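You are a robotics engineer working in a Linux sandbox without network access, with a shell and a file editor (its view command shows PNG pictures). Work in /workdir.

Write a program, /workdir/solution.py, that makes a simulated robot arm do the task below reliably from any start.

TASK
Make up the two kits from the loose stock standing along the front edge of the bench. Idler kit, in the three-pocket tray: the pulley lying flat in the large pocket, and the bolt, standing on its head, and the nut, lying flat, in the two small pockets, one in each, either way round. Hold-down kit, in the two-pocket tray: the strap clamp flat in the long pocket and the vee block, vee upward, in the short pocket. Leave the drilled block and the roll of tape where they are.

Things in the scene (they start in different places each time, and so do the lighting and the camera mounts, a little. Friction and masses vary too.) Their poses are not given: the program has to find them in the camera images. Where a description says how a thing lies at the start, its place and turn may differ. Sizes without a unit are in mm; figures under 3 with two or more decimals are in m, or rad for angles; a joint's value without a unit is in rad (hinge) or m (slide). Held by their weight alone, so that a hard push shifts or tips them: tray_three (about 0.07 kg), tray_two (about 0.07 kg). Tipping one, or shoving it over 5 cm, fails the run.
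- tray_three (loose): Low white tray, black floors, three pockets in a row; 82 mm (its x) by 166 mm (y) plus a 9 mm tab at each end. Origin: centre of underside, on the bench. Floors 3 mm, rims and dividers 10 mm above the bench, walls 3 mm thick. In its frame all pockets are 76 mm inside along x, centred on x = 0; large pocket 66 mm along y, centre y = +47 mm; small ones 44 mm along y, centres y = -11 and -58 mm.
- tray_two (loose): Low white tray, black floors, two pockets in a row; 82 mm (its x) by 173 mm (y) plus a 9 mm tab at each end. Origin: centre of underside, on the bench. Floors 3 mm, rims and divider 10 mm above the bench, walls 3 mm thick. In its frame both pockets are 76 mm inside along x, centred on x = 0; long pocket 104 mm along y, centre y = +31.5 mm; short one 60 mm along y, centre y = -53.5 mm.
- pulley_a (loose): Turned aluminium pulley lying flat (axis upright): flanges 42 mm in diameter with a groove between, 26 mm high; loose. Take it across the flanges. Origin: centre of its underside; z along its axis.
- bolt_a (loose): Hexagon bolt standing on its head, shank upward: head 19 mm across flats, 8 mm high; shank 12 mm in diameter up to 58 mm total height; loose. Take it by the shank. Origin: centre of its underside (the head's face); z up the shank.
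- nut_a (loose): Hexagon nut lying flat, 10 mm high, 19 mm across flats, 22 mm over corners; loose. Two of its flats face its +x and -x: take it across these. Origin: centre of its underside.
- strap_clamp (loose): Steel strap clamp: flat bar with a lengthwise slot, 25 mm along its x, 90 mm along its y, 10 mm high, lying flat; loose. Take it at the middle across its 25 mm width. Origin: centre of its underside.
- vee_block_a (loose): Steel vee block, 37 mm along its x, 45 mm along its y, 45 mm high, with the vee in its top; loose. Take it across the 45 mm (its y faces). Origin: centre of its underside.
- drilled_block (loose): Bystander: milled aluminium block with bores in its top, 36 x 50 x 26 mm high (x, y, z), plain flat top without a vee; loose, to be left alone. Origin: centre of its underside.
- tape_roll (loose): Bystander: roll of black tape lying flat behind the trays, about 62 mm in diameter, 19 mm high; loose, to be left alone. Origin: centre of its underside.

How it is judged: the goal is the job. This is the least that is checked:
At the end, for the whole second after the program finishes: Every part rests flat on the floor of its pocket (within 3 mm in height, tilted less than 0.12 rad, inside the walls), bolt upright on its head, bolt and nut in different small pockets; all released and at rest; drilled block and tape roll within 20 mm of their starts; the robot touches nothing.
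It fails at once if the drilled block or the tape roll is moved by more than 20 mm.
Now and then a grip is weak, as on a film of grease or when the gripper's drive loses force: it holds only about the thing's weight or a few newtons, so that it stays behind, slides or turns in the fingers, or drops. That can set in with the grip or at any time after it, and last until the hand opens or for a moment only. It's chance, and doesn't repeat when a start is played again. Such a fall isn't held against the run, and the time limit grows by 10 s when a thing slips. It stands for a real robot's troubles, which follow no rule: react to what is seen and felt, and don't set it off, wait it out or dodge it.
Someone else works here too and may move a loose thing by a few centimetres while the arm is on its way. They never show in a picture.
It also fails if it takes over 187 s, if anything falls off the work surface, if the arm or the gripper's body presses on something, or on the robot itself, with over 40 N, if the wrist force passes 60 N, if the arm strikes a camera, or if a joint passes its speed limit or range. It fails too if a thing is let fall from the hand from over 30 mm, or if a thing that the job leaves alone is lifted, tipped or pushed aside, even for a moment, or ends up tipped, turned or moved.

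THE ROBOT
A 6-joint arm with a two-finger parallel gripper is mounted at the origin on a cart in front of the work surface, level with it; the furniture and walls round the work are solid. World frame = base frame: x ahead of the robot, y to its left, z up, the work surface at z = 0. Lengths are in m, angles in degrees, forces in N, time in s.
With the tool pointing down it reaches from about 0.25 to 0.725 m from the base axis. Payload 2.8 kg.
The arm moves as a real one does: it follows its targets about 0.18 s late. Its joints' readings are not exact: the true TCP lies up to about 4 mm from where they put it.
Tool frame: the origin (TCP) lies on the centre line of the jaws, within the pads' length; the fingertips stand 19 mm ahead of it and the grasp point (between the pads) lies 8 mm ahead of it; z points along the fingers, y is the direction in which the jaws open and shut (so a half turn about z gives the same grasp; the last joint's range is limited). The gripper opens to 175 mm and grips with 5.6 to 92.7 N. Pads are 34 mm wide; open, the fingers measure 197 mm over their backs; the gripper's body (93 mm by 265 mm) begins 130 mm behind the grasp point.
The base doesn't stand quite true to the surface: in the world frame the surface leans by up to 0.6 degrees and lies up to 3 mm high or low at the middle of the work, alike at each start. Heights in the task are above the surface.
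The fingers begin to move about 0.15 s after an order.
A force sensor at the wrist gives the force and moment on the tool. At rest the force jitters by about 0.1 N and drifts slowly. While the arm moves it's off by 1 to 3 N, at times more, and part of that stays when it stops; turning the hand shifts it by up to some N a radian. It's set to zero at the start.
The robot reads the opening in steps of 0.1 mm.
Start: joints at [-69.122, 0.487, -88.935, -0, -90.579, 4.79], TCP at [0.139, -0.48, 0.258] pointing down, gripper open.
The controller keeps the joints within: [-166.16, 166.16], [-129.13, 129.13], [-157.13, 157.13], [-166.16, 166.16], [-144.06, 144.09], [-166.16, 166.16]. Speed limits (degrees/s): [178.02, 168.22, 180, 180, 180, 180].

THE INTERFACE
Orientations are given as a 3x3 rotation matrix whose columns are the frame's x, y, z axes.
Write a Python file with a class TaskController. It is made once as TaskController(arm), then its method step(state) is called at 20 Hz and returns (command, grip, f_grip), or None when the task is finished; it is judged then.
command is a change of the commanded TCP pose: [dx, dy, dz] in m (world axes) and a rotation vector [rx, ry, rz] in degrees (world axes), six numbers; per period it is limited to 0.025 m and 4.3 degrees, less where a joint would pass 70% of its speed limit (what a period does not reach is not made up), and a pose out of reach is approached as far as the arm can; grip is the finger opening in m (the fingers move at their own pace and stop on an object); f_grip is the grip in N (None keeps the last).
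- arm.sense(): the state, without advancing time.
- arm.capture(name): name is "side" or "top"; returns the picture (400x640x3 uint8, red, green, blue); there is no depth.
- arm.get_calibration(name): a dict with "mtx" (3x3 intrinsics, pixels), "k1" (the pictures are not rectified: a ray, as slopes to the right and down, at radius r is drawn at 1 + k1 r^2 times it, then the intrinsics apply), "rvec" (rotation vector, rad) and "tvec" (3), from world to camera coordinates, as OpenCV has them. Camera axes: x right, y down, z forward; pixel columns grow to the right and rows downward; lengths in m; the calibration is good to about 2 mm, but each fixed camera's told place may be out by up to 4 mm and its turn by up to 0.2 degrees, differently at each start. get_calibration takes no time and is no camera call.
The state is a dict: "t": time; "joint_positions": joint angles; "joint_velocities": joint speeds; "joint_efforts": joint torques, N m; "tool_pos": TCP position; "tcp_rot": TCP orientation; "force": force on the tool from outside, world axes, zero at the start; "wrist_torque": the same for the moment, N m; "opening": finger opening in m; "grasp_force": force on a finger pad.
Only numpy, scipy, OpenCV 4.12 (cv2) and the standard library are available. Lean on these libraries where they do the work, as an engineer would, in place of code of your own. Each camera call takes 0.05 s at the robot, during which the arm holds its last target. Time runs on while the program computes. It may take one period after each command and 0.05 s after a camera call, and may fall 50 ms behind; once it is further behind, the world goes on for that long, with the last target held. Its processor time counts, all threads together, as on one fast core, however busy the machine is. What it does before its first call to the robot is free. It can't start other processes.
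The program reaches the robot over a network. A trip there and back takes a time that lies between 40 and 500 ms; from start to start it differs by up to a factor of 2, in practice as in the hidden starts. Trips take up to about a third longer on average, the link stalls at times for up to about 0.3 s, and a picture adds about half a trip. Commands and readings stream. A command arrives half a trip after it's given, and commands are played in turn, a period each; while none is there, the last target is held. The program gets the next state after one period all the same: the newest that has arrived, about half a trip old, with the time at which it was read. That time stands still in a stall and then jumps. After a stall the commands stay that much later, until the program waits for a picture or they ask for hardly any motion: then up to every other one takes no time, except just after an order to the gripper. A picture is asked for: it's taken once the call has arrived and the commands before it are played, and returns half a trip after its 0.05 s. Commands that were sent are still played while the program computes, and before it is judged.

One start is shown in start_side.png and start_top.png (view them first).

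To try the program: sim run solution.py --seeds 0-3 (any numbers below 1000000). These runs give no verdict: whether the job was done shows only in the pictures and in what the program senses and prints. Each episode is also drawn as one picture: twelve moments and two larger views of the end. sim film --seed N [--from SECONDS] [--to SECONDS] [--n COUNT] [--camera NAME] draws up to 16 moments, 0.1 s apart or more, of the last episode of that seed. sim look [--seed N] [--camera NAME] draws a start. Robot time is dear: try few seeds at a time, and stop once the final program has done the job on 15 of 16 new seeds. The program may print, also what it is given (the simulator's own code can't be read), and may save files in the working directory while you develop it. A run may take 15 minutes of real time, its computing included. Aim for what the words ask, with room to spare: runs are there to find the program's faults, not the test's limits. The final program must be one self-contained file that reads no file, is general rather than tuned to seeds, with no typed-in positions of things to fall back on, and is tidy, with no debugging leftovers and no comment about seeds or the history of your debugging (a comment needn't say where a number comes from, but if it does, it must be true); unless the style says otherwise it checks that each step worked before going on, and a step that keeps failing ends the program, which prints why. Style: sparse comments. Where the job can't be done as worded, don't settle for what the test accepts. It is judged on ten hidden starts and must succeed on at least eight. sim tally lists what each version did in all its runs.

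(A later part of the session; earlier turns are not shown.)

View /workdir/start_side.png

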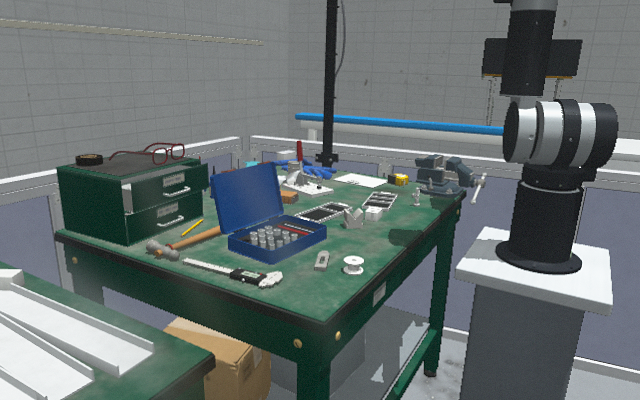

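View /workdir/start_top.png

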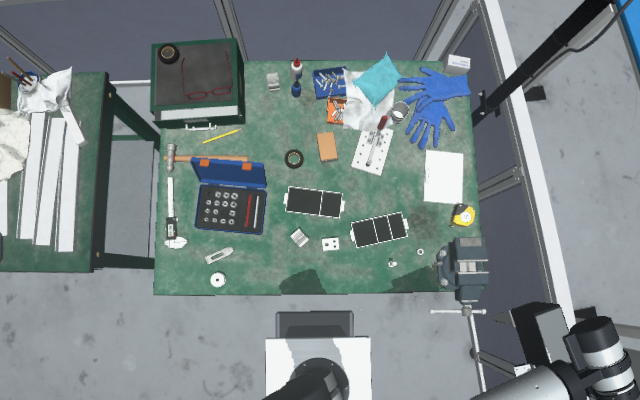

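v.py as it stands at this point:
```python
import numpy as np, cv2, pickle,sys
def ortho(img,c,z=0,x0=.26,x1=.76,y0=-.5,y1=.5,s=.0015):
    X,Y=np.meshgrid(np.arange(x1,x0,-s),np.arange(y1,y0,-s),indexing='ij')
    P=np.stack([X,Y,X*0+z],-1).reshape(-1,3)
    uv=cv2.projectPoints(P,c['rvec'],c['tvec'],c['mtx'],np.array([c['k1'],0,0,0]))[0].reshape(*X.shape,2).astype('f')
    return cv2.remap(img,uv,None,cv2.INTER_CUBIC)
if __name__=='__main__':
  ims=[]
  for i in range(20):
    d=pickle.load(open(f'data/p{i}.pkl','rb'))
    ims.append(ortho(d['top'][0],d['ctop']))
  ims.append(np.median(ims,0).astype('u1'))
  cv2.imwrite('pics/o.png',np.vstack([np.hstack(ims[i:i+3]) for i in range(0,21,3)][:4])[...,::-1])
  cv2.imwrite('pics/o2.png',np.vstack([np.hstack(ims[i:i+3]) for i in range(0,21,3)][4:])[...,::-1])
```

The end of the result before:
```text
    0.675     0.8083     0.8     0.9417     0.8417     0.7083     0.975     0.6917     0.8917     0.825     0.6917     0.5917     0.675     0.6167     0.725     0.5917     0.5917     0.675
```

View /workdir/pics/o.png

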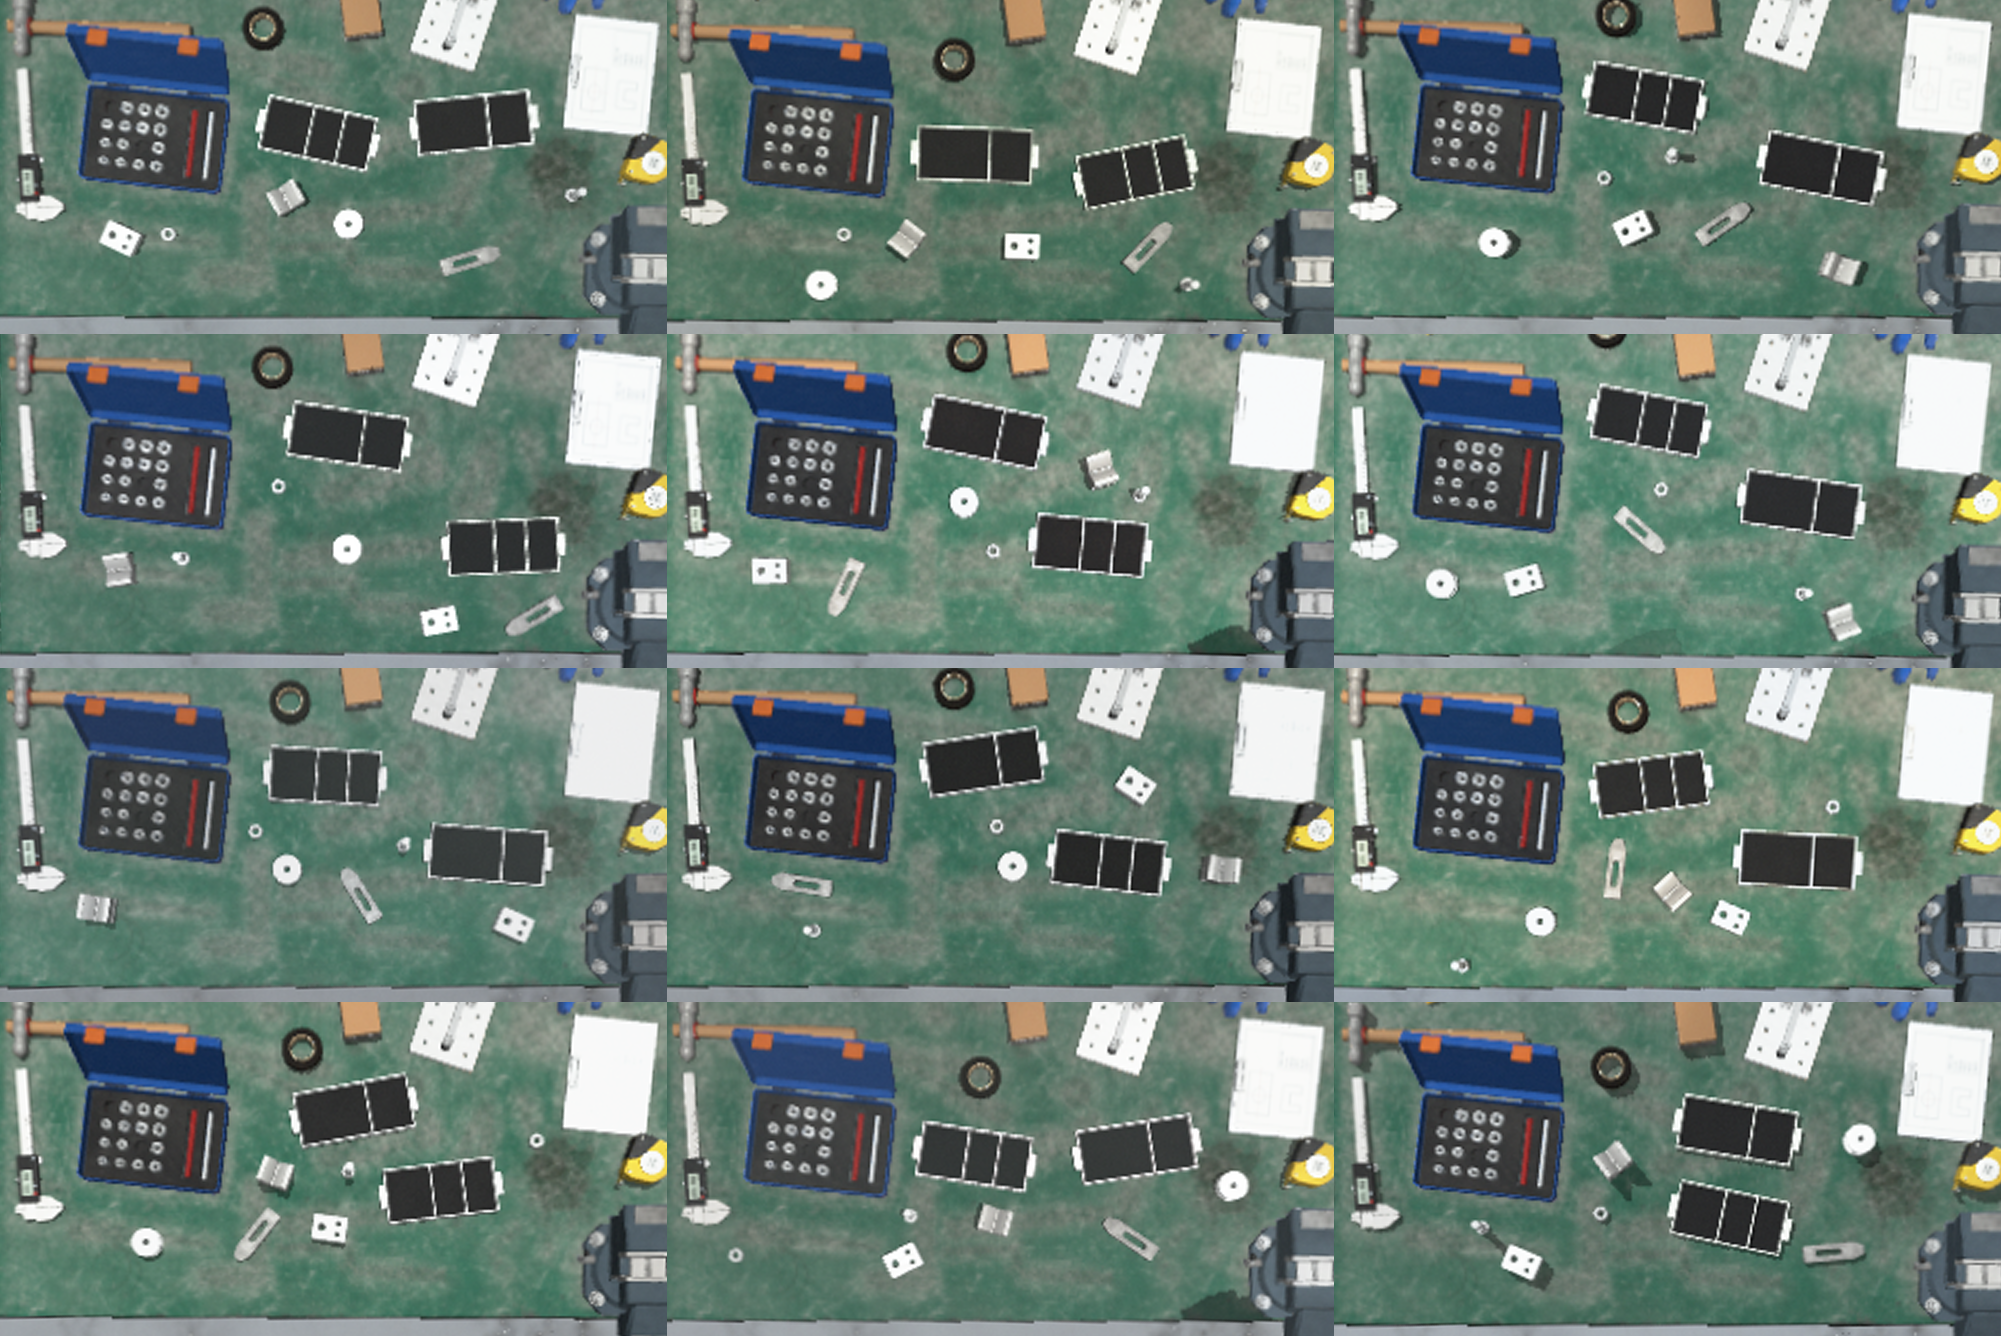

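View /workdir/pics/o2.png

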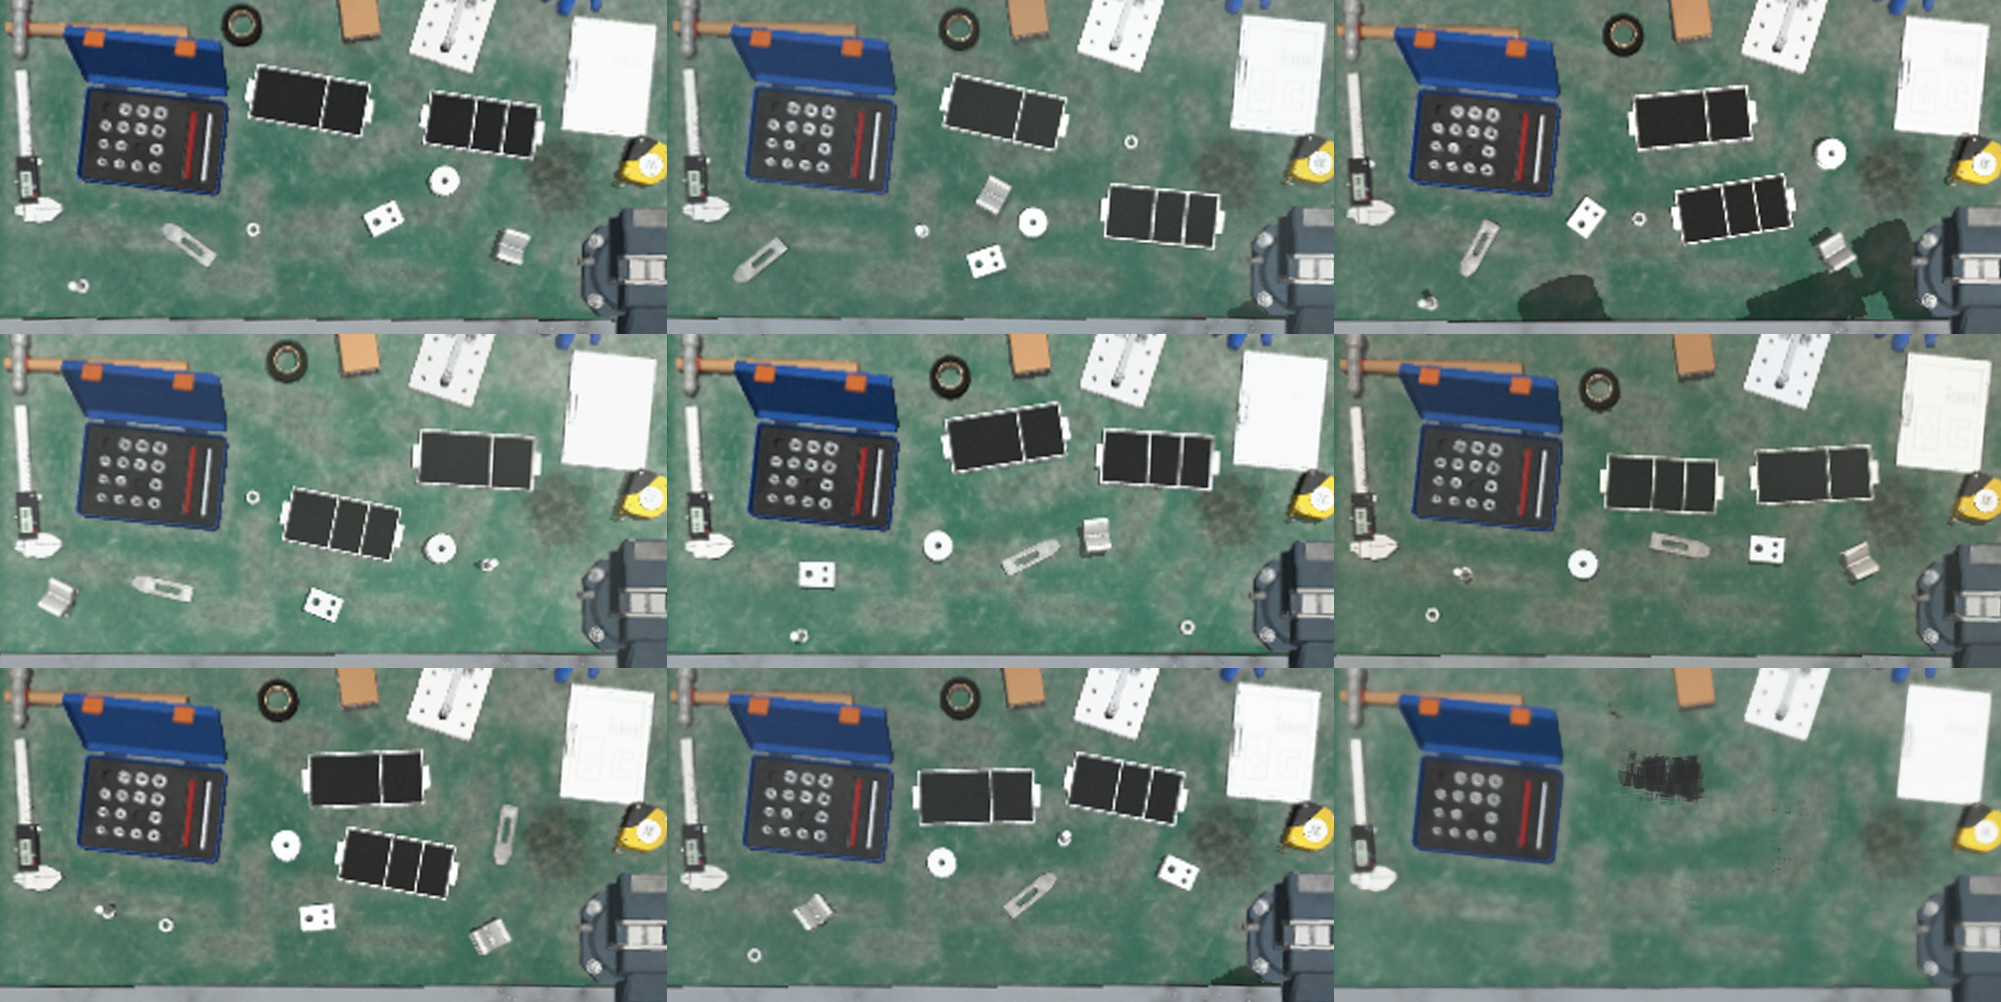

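```bash
cd /workdir; mkdir -p logs; cat > exp1.py <<'E'
import numpy as np, cv2, pickle, time, os
from scipy.spatial.transform import Rotation as Rot
def down(yaw,tilt=0):
    return Rot.from_euler('z',yaw,degrees=True)*Rot.from_euler('x',180,degrees=True)*Rot.from_euler('y',tilt,degrees=True)
class TaskController:
    def __init__(s, arm):
        s.arm=arm; s.st=arm.sense(); s.p=s.st['tool_pos'].copy(); s.R=Rot.from_matrix(s.st['tcp_rot']); s.g=.175; s.f=20
        s.log=[]; s.pics=[]; s.gen=s.run(); s.cal={n:arm.get_calibration(n) for n in('top','side')}
    def step(s,st):
        s.st=st
        c=next(s.gen,None)
        s.log.append((st,s.p.copy(),s.g))
        if c is None:
            pickle.dump((s.log,s.pics,s.cal),open('logs/e%d.pkl'%len(os.listdir('logs')),'wb')); return None
        return c,s.g,s.f
    def cmd(s,p,R):
        c=np.r_[p-s.p,(R*s.R.inv()).as_rotvec(degrees=True)]; s.p=np.array(p); s.R=R; return c
    def move(s,p,R=None,v=.3):
        R=s.R if R is None else R
        p0,R0=s.p.copy(),s.R; w=(R*R0.inv()).as_rotvec()
        T=max(np.linalg.norm(p-p0)/v*1.5,np.linalg.norm(w)/1.2*1.5,.3); n=int(T/.05)+1
        for i in range(1,n+1):
            u=i/n;u=u*u*(3-2*u)
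            yield s.cmd(p0+(p-p0)*u,Rot.from_rotvec(w*u)*R0)
    def wait(s,T):
        for _ in range(int(T/.05)): yield np.zeros(6)
    def snap(s):
        s.pics.append((s.arm.capture('top'),s.arm.capture('side'),s.arm.sense()))
    def touch(s):
        yield from s.wait(.8)
        f0=s.st['force'][2]
        while s.st['force'][2]-f0<3 and s.p[2]>.008:
            yield s.cmd(s.p-[0,0,.00015],s.R)
        yield from s.wait(.6)
        print(s.p,s.st['tool_pos'],s.st['force'],f0)
    def run(s):
        s.snap(); s.g=.03
        for xy,yaw in [((.32,-.3),-90),((.32,0),0),((.33,.35),30),((.66,0),-90),((.65,-.27),-90)][:5]:
            yield from s.move(np.r_[xy,.12],down(yaw))
            yield from s.wait(.6); s.snap()
            yield from s.move(np.r_[xy,.028])
            yield from s.touch(); s.snap()
            yield from s.move(np.r_[xy,.12])
        yield from s.move(np.r_[.42,0,.14],down(-90,0))
        yield from s.move(np.r_[.42,0,.14],down(-90,45))
        yield from s.wait(.6); s.snap()
        yield from s.move(np.r_[.42,0,.14],down(-90,-45))
        yield from s.wait(.6); s.snap()
        yield from s.move(np.r_[.42,0,.2],down(0,0))
        s.g=.175
        yield from s.wait(2); s.snap()
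        s.g=0
        yield from s.wait(3); s.snap()
E
sim run exp1.py --seeds 0
```

```text
seed 0: ran (73.44 s)
  peaks (forces smoothed over 0.04 s; joint_speed as a share of its limit): {'wrist_N': 26.99, 'joint_speed': 0.42}
  printed:
    [ 0.32    -0.3      0.01525] [ 0.31998166 -0.30012294  0.01678591] [ 0.29521121  3.08233111 20.57953214] -0.07216619419952369
    [0.32    0.      0.01495] [ 3.20001281e-01 -7.93127960e-05  1.63944100e-02] [-10.72192186  -1.24237286  26.55933268] -0.18827846170459256
    [0.33    0.35    0.01345] [0.32999253 0.34993148 0.01553078] [-11.6452137   -8.40655706  24.58721832] 0.24489864193122765
    [0.66    0.      0.01315] [ 6.60001595e-01 -1.34374068e-04  1.47933773e-02] [-1.57547761  0.34409649 12.72099965] -0.31936629347770357
    [ 0.65   -0.27    0.0136] [ 0.65001812 -0.26999717  0.01520487] [-0.93573768  1.02918819 10.72297981] 0.430848340249504
seed 0 drawn, picture: /workdir/pics/film_21_0.png
1 run
```

```bash
cd /workdir; cat > a.py <<'E'
import pickle,numpy as np,cv2
np.set_printoptions(precision=4,suppress=True,linewidth=200)
log,pics,cal=pickle.load(open('logs/e0.pkl','rb'))
t=np.array([l[0]['t'] for l in log]);P=np.array([l[0]['tool_pos'] for l in log]);C=np.array([l[1] for l in log]);F=np.array([l[0]['force'] for l in log]);O=np.array([l[0]['opening'] for l in log])
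idx=np.where((F[1:,2]>4)&(F[:-1,2]<=4))[0]
for i in idx[:5]:
    for j in range(i-6,i+14,2): print(t[j],P[j,2],C[j,2],F[j])
    print()
for j in range(len(t)-105,len(t),4): print(t[j],O[j],log[j][2],log[j][0]['grasp_force'])
print(np.abs(F[P[:,2]>.03]).max(0))
cv2.imwrite('pics/a.png',np.vstack([np.hstack([cv2.resize(pics[i][0][100:400,140:540],None,fx=1.3,fy=1.3) for i in r]) for r in ((1,3,5,7),(9,11,12,13))]+[np.hstack([cv2.resize(pics[i][1][20:320,200:600],None,fx=1.3,fy=1.3) for i in r]) for r in ((1,4,6,7),(9,11,12,13))])[...,::-1])
# kinematics
from scipy.optimize import least_squares
from scipy.spatial.transform import Rotation as Rot
Q=np.radians([l[0]['joint_positions'] for l in log])[::10];PP=P[::10];RR=np.array([l[0]['tcp_rot'] for l in log])[::10]
print(np.degrees(Q[::8]))
import itertools
for sg in itertools.product((1,-1),repeat=5):
    r=lambda a,q:Rot.from_euler(a,q)
    R1=r('z',Q[:,0]);R2=R1*r('y',sg[0]*Q[:,1]);R3=R2*r('y',sg[1]*Q[:,2]);R4=R3*r('z',sg[2]*Q[:,3]);R5=R4*r('y',sg[3]*Q[:,4]);R6=R5*r('z',sg[4]*Q[:,5])
    D=R6.inv()*Rot.from_matrix(RR); e=(D*D[0].inv()).magnitude().max()
    if e<.01:
        A=np.concatenate([np.tile(np.eye(3)[:,2:],(len(Q),1,1))]+[x.as_matrix()[:,:,c] for x,c in ((R1,[0,1]),(R2,[0,2]),(R3,[0,2]),(R4,[1]),(R5,[2]))],2).reshape(len(Q)*3,-1)
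        x=np.linalg.lstsq(A,PP.ravel(),rcond=None)[0];print(sg,e,D[0].as_rotvec(),x,np.abs(A@x-PP.ravel()).max())
E
python3 a.py
```

View /workdir/pics/a.png

```text
8.7 0.01778226440209643 0.016149999999999932 [ 1.6987 -0.4677  0.0438]
8.8 0.017483925836673714 0.01584999999999993 [ 1.7325 -0.502   0.0641]
8.9 0.017179592958369426 0.015549999999999928 [ 1.4262 -0.4663 -0.1348]
9.0 0.016881571694327902 0.015249999999999927 [ 1.4875 -0.5559  0.0932]
9.1 0.01682061929310429 0.015249999999999927 [1.3326 0.6442 7.053 ]
9.2 0.016809204590391362 0.015249999999999927 [ 0.9599  1.2916 11.3889]
9.3 0.016792996313482054 0.015249999999999927 [ 0.8626  1.9072 15.8733]
9.4 0.016782026729811196 0.015249999999999927 [ 0.9035  2.4923 19.1136]
9.5 0.016778645918029134 0.015249999999999927 [ 0.5077  2.5949 19.5493]
9.6 0.01678591226263172 0.017689706987227577 [ 0.2952  3.0823 20.5795]

19.6167 0.017322078861648285 0.01569999999999993 [-6.5447 -3.0956  0.066 ]
19.7167 0.017028531703513056 0.015399999999999928 [-6.836  -3.1477  0.3381]
19.8167 0.016725021773312063 0.015099999999999926 [-6.8166 -3.3273  0.2462]
19.9167 0.016469160779964655 0.014949999999999925 [-7.1228 -2.9482  3.8047]
20.0167 0.01644064661052471 0.014949999999999925 [-8.0111 -2.1857 10.6371]
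20.1167 0.016420481166683414 0.014949999999999925 [-9.2343 -1.7395 16.9381]
20.2167 0.01639807175861407 0.014949999999999925 [-9.992  -1.2924 23.2374]
20.3167 0.01639331791599468 0.014949999999999925 [-10.3956  -1.1757  26.1413]
20.4167 0.01639182055720204 0.014949999999999925 [-10.6873  -1.0809  26.5485]
21.3 0.016393592745074605 0.02410537190082638 [-10.6403  -0.8347  26.6458]

30.7333 0.01655624887440001 0.014349999999999922 [-7.3638 -6.3906  0.1713]
30.8333 0.016252400074726298 0.01404999999999992 [-7.1071 -6.2266  0.1671]
30.9333 0.01595277470679288 0.013749999999999919 [-7.3417 -6.4043  0.2525]
31.0333 0.015652737085060386 0.013449999999999917 [-7.6261 -6.5022  0.1632]
31.1333 0.015605505753150643 0.013449999999999917 [-8.231  -6.8343  6.011 ]
31.2333 0.015579187904010246 0.013449999999999917 [-8.5195 -7.0198 10.3431]
31.3333 0.015564404935119937 0.013449999999999917 [-10.1234  -7.3432  14.5448]
31.4333 0.015546161247264052 0.013449999999999917 [-10.5763  -7.707   17.9015]
31.5333 0.01553920259649762 0.013449999999999917 [-11.3156  -8.2609  22.1294]
31.6333 0.015530778701932275 0.015931630353117874 [-11.6452  -8.4066  24.5872]

42.9833 0.015387805300653017 0.013749999999999919 [ 1.8455 -0.4682  0.2414]
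43.0833 0.01507989811864181 0.013449999999999917 [ 1.5858 -0.5576  0.1432]
43.1833 0.014840820423386586 0.013149999999999915 [ 1.0413 -0.2833  2.5743]
43.2833 0.014824461985942977 0.013149999999999915 [ 0.7954 -0.3587  3.81  ]
43.3833 0.014812823994777066 0.013149999999999915 [0.1311 0.2672 8.3115]
43.4833 0.014811852363274331 0.013149999999999915 [-0.3422 -0.0092  9.3591]
43.5833 0.014806493761997268 0.013149999999999915 [-1.2669 -0.0106 11.0232]
43.6833 0.014795094860925322 0.013149999999999915 [-1.603   0.354  12.6405]
43.7833 0.014793377310067767 0.01563861758076626 [-1.5755  0.3441 12.721 ]
44.6667 0.014793776748973843 0.032657550713748984 [-1.2199  0.2919 12.7565]

53.7417 0.015736287610796547 0.01404999999999992 [ 1.5169 -0.5832  0.2193]
53.8417 0.015436380330469564 0.013749999999999919 [ 1.5993 -0.5147  0.0685]
53.9417 0.015225906530006376 0.013599999999999918 [ 1.325  -0.2871  3.7825]
54.0417 0.015228435035782268 0.013599999999999918 [ 0.5172 -0.066   3.5368]
54.1417 0.01521013830227412 0.013599999999999918 [0.608  0.3244 7.6736]
54.2417 0.01520776174771779 0.013599999999999918 [-0.2569  0.8079  8.3909]
54.3417 0.01520919042835903 0.013599999999999918 [-0.6578  0.7454  9.3059]
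54.4417 0.015208650764819611 0.013599999999999918 [-0.4868  1.2738 10.7855]
55.35 0.015197433734611345 0.02287302779864756 [-0.947   1.2927 10.6297]
55.45 0.015200022137438585 0.04557595792637109 [-0.7745  1.203  10.7477]

65.2667 0.02997 0.03 0.0
65.4667 0.02997 0.175 0.0
65.6667 0.02997 0.175 0.0
65.8667 0.031857 0.175 0.0
66.0667 0.076035 0.175 0.0
66.2667 0.12654 0.175 0.0
66.4667 0.171273 0.175 0.0
66.6667 0.174936 0.175 0.0
66.8667 0.174936 0.175 0.0
67.0667 0.174936 0.175 0.0
67.2667 0.174936 0.175 0.0
67.4583 0.174936 0 0.0
68.45 0.174936 0 0.0
68.65 0.17316 0 0.0
68.85 0.128871 0 0.0
69.05 0.078366 0 0.0
69.25 0.027861 0 0.0
69.45 0.000666 0 0.0
69.65 0.000444 0 0.0
69.85 0.000444 0 0.0
70.05 0.000444 0 0.0
70.25 0.000444 0 0.0
70.45 0.000444 0 0.0
70.65 0.000444 0 0.0
70.85 0.000444 0 0.0
71.05 0.000444 0 0.0
71.25 0.000444 0 0.0
[8.7511 7.1624 5.0083]
[[ -69.122     0.5113  -88.942     0.0064  -90.5789    4.7892]
 [ -37.673    -0.7655 -117.7839   -0.0376  -62.9641   52.342 ]
 [ -37.6729    0.1701 -118.2571   -0.0398  -61.566    52.3431]
 [   7.495   -25.097  -134.9366   -0.0089  -70.1836    7.4971]
 [   7.4956  -22.2025 -136.9489   -0.0095  -65.2225    7.497 ]
 [  50.7237   -1.5227 -107.028     0.0153  -74.6856   21.8936]
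 [  51.6742    6.3614 -110.9665   -0.0174  -62.644    21.6782]
 [  51.6736    0.6194 -105.6796   -0.0198  -73.6326   21.7652]
 [   3.6378   33.1497  -76.4469   -0.0389  -70.3543   93.6543]
 [   3.638    33.7997  -76.94     -0.0391  -69.2664   93.6545]
 [ -19.045    36.8254  -60.3816   -0.0389  -82.7852   70.982 ]
 [ -19.1445   40.7109  -66.4057   -0.0197  -72.8763   70.8588]
 [ -18.1624   32.5558  -66.4008   -0.02    -81.3638   72.1033]
 [   8.9081  -10.3852 -113.4758   -3.4073  -78.282    99.4214]
 [   5.6518  -12.3631 -107.4959    0.0068  -84.8984    5.7132]
 [   5.7029  -12.4336 -107.5325   -0.0048  -84.8703    5.7041]]
(1, -1, 1, -1, 1) 6.471913553636255e-16 [0.     0.     3.1416] [ 0.289  -0.      0.0087  0.      0.3514  0.      0.4953 -0.0504  0.3879] 8.881784197001252e-16
```

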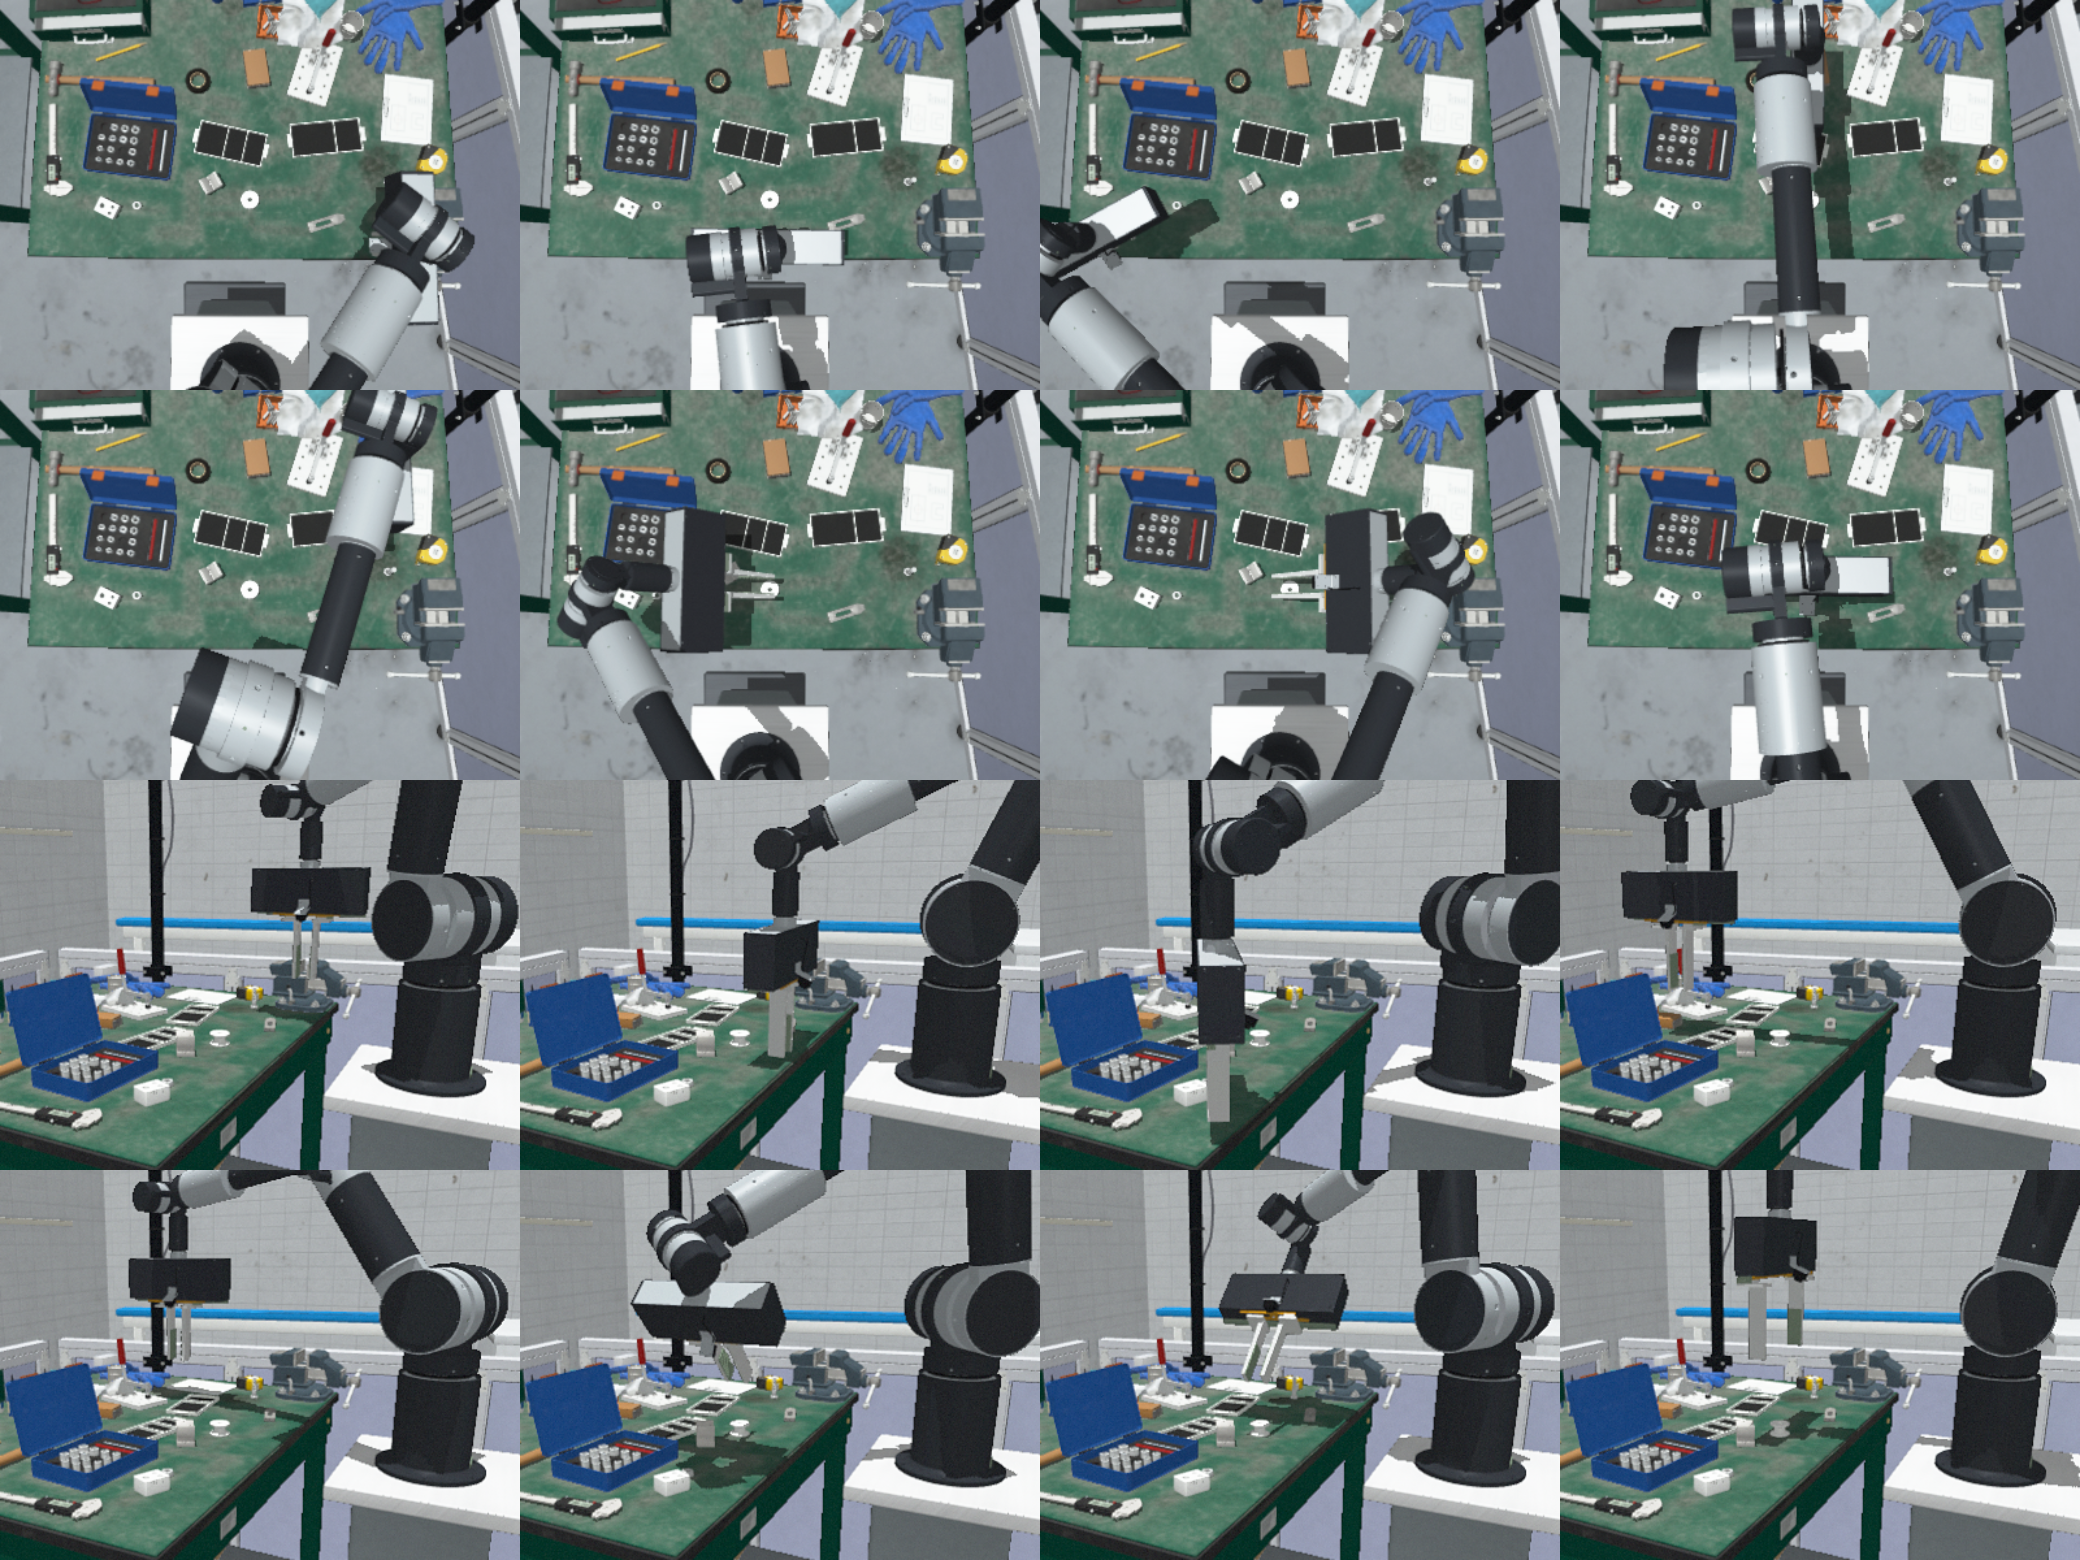

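```bash
cd /workdir; cat > b.py <<'E'
import pickle,numpy as np,cv2
from v import ortho
rows=[]
for i in (0,1,6,8,10,14,17):
    d=pickle.load(open(f'data/p{i}.pkl','rb'))
    o=ortho(d['top'][0],d['ctop'],s=.002,x1=.66).astype('f')
    R,G,B=o.transpose(2,0,1)
    n=lambda a,lo,hi:np.clip((a-lo)/(hi-lo)*255,0,255)
    rows.append(np.hstack([n(G,60,220),n(B,40,220),n((G-R)/(G+R+10),-.08,.25),n((2*G-R-B)/(G*2+10),-.05,.3)]))
cv2.imwrite('pics/a.png',np.vstack(rows))
d=pickle.load(open('data/p0.pkl','rb'))
def tri(a,b):
    Ps=[];us=[]
    for c,u in((d['ctop'],a),(d['cside'],b)):
        Ps.append(np.c_[cv2.Rodrigues(c['rvec'])[0],c['tvec']]);us.append(cv2.undistortPoints(np.array([[u]],float),c['mtx'],np.array([c['k1'],0,0,0])).reshape(2,1))
    X=cv2.triangulatePoints(*Ps,*us);return (X[:3]/X[3]).ravel().round(3)
print('lid',tri((180+476/5,160+38/5),(220+240/5,160+45/5)))
print('case',tri((180+455/5,160+392/5),(220+508/5,160+345/5)))
cv2.imwrite('pics/b.png',np.hstack([cv2.resize(d['top'][0][200:330,410:520],None,fx=7,fy=7),cv2.resize(d['side'][0][110:240,390:500],None,fx=7,fy=7)])[...,::-1])
E
python3 b.py
```

View /workdir/pics/a.png

View /workdir/pics/b.png

```text
lid [0.651 0.142 0.157]
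case [0.468 0.166 0.021]
[ WARN:0@0.655] global loadsave.cpp:1063 imwrite_ Unsupported depth image for selected encoder is fallbacked to CV_8U.
```

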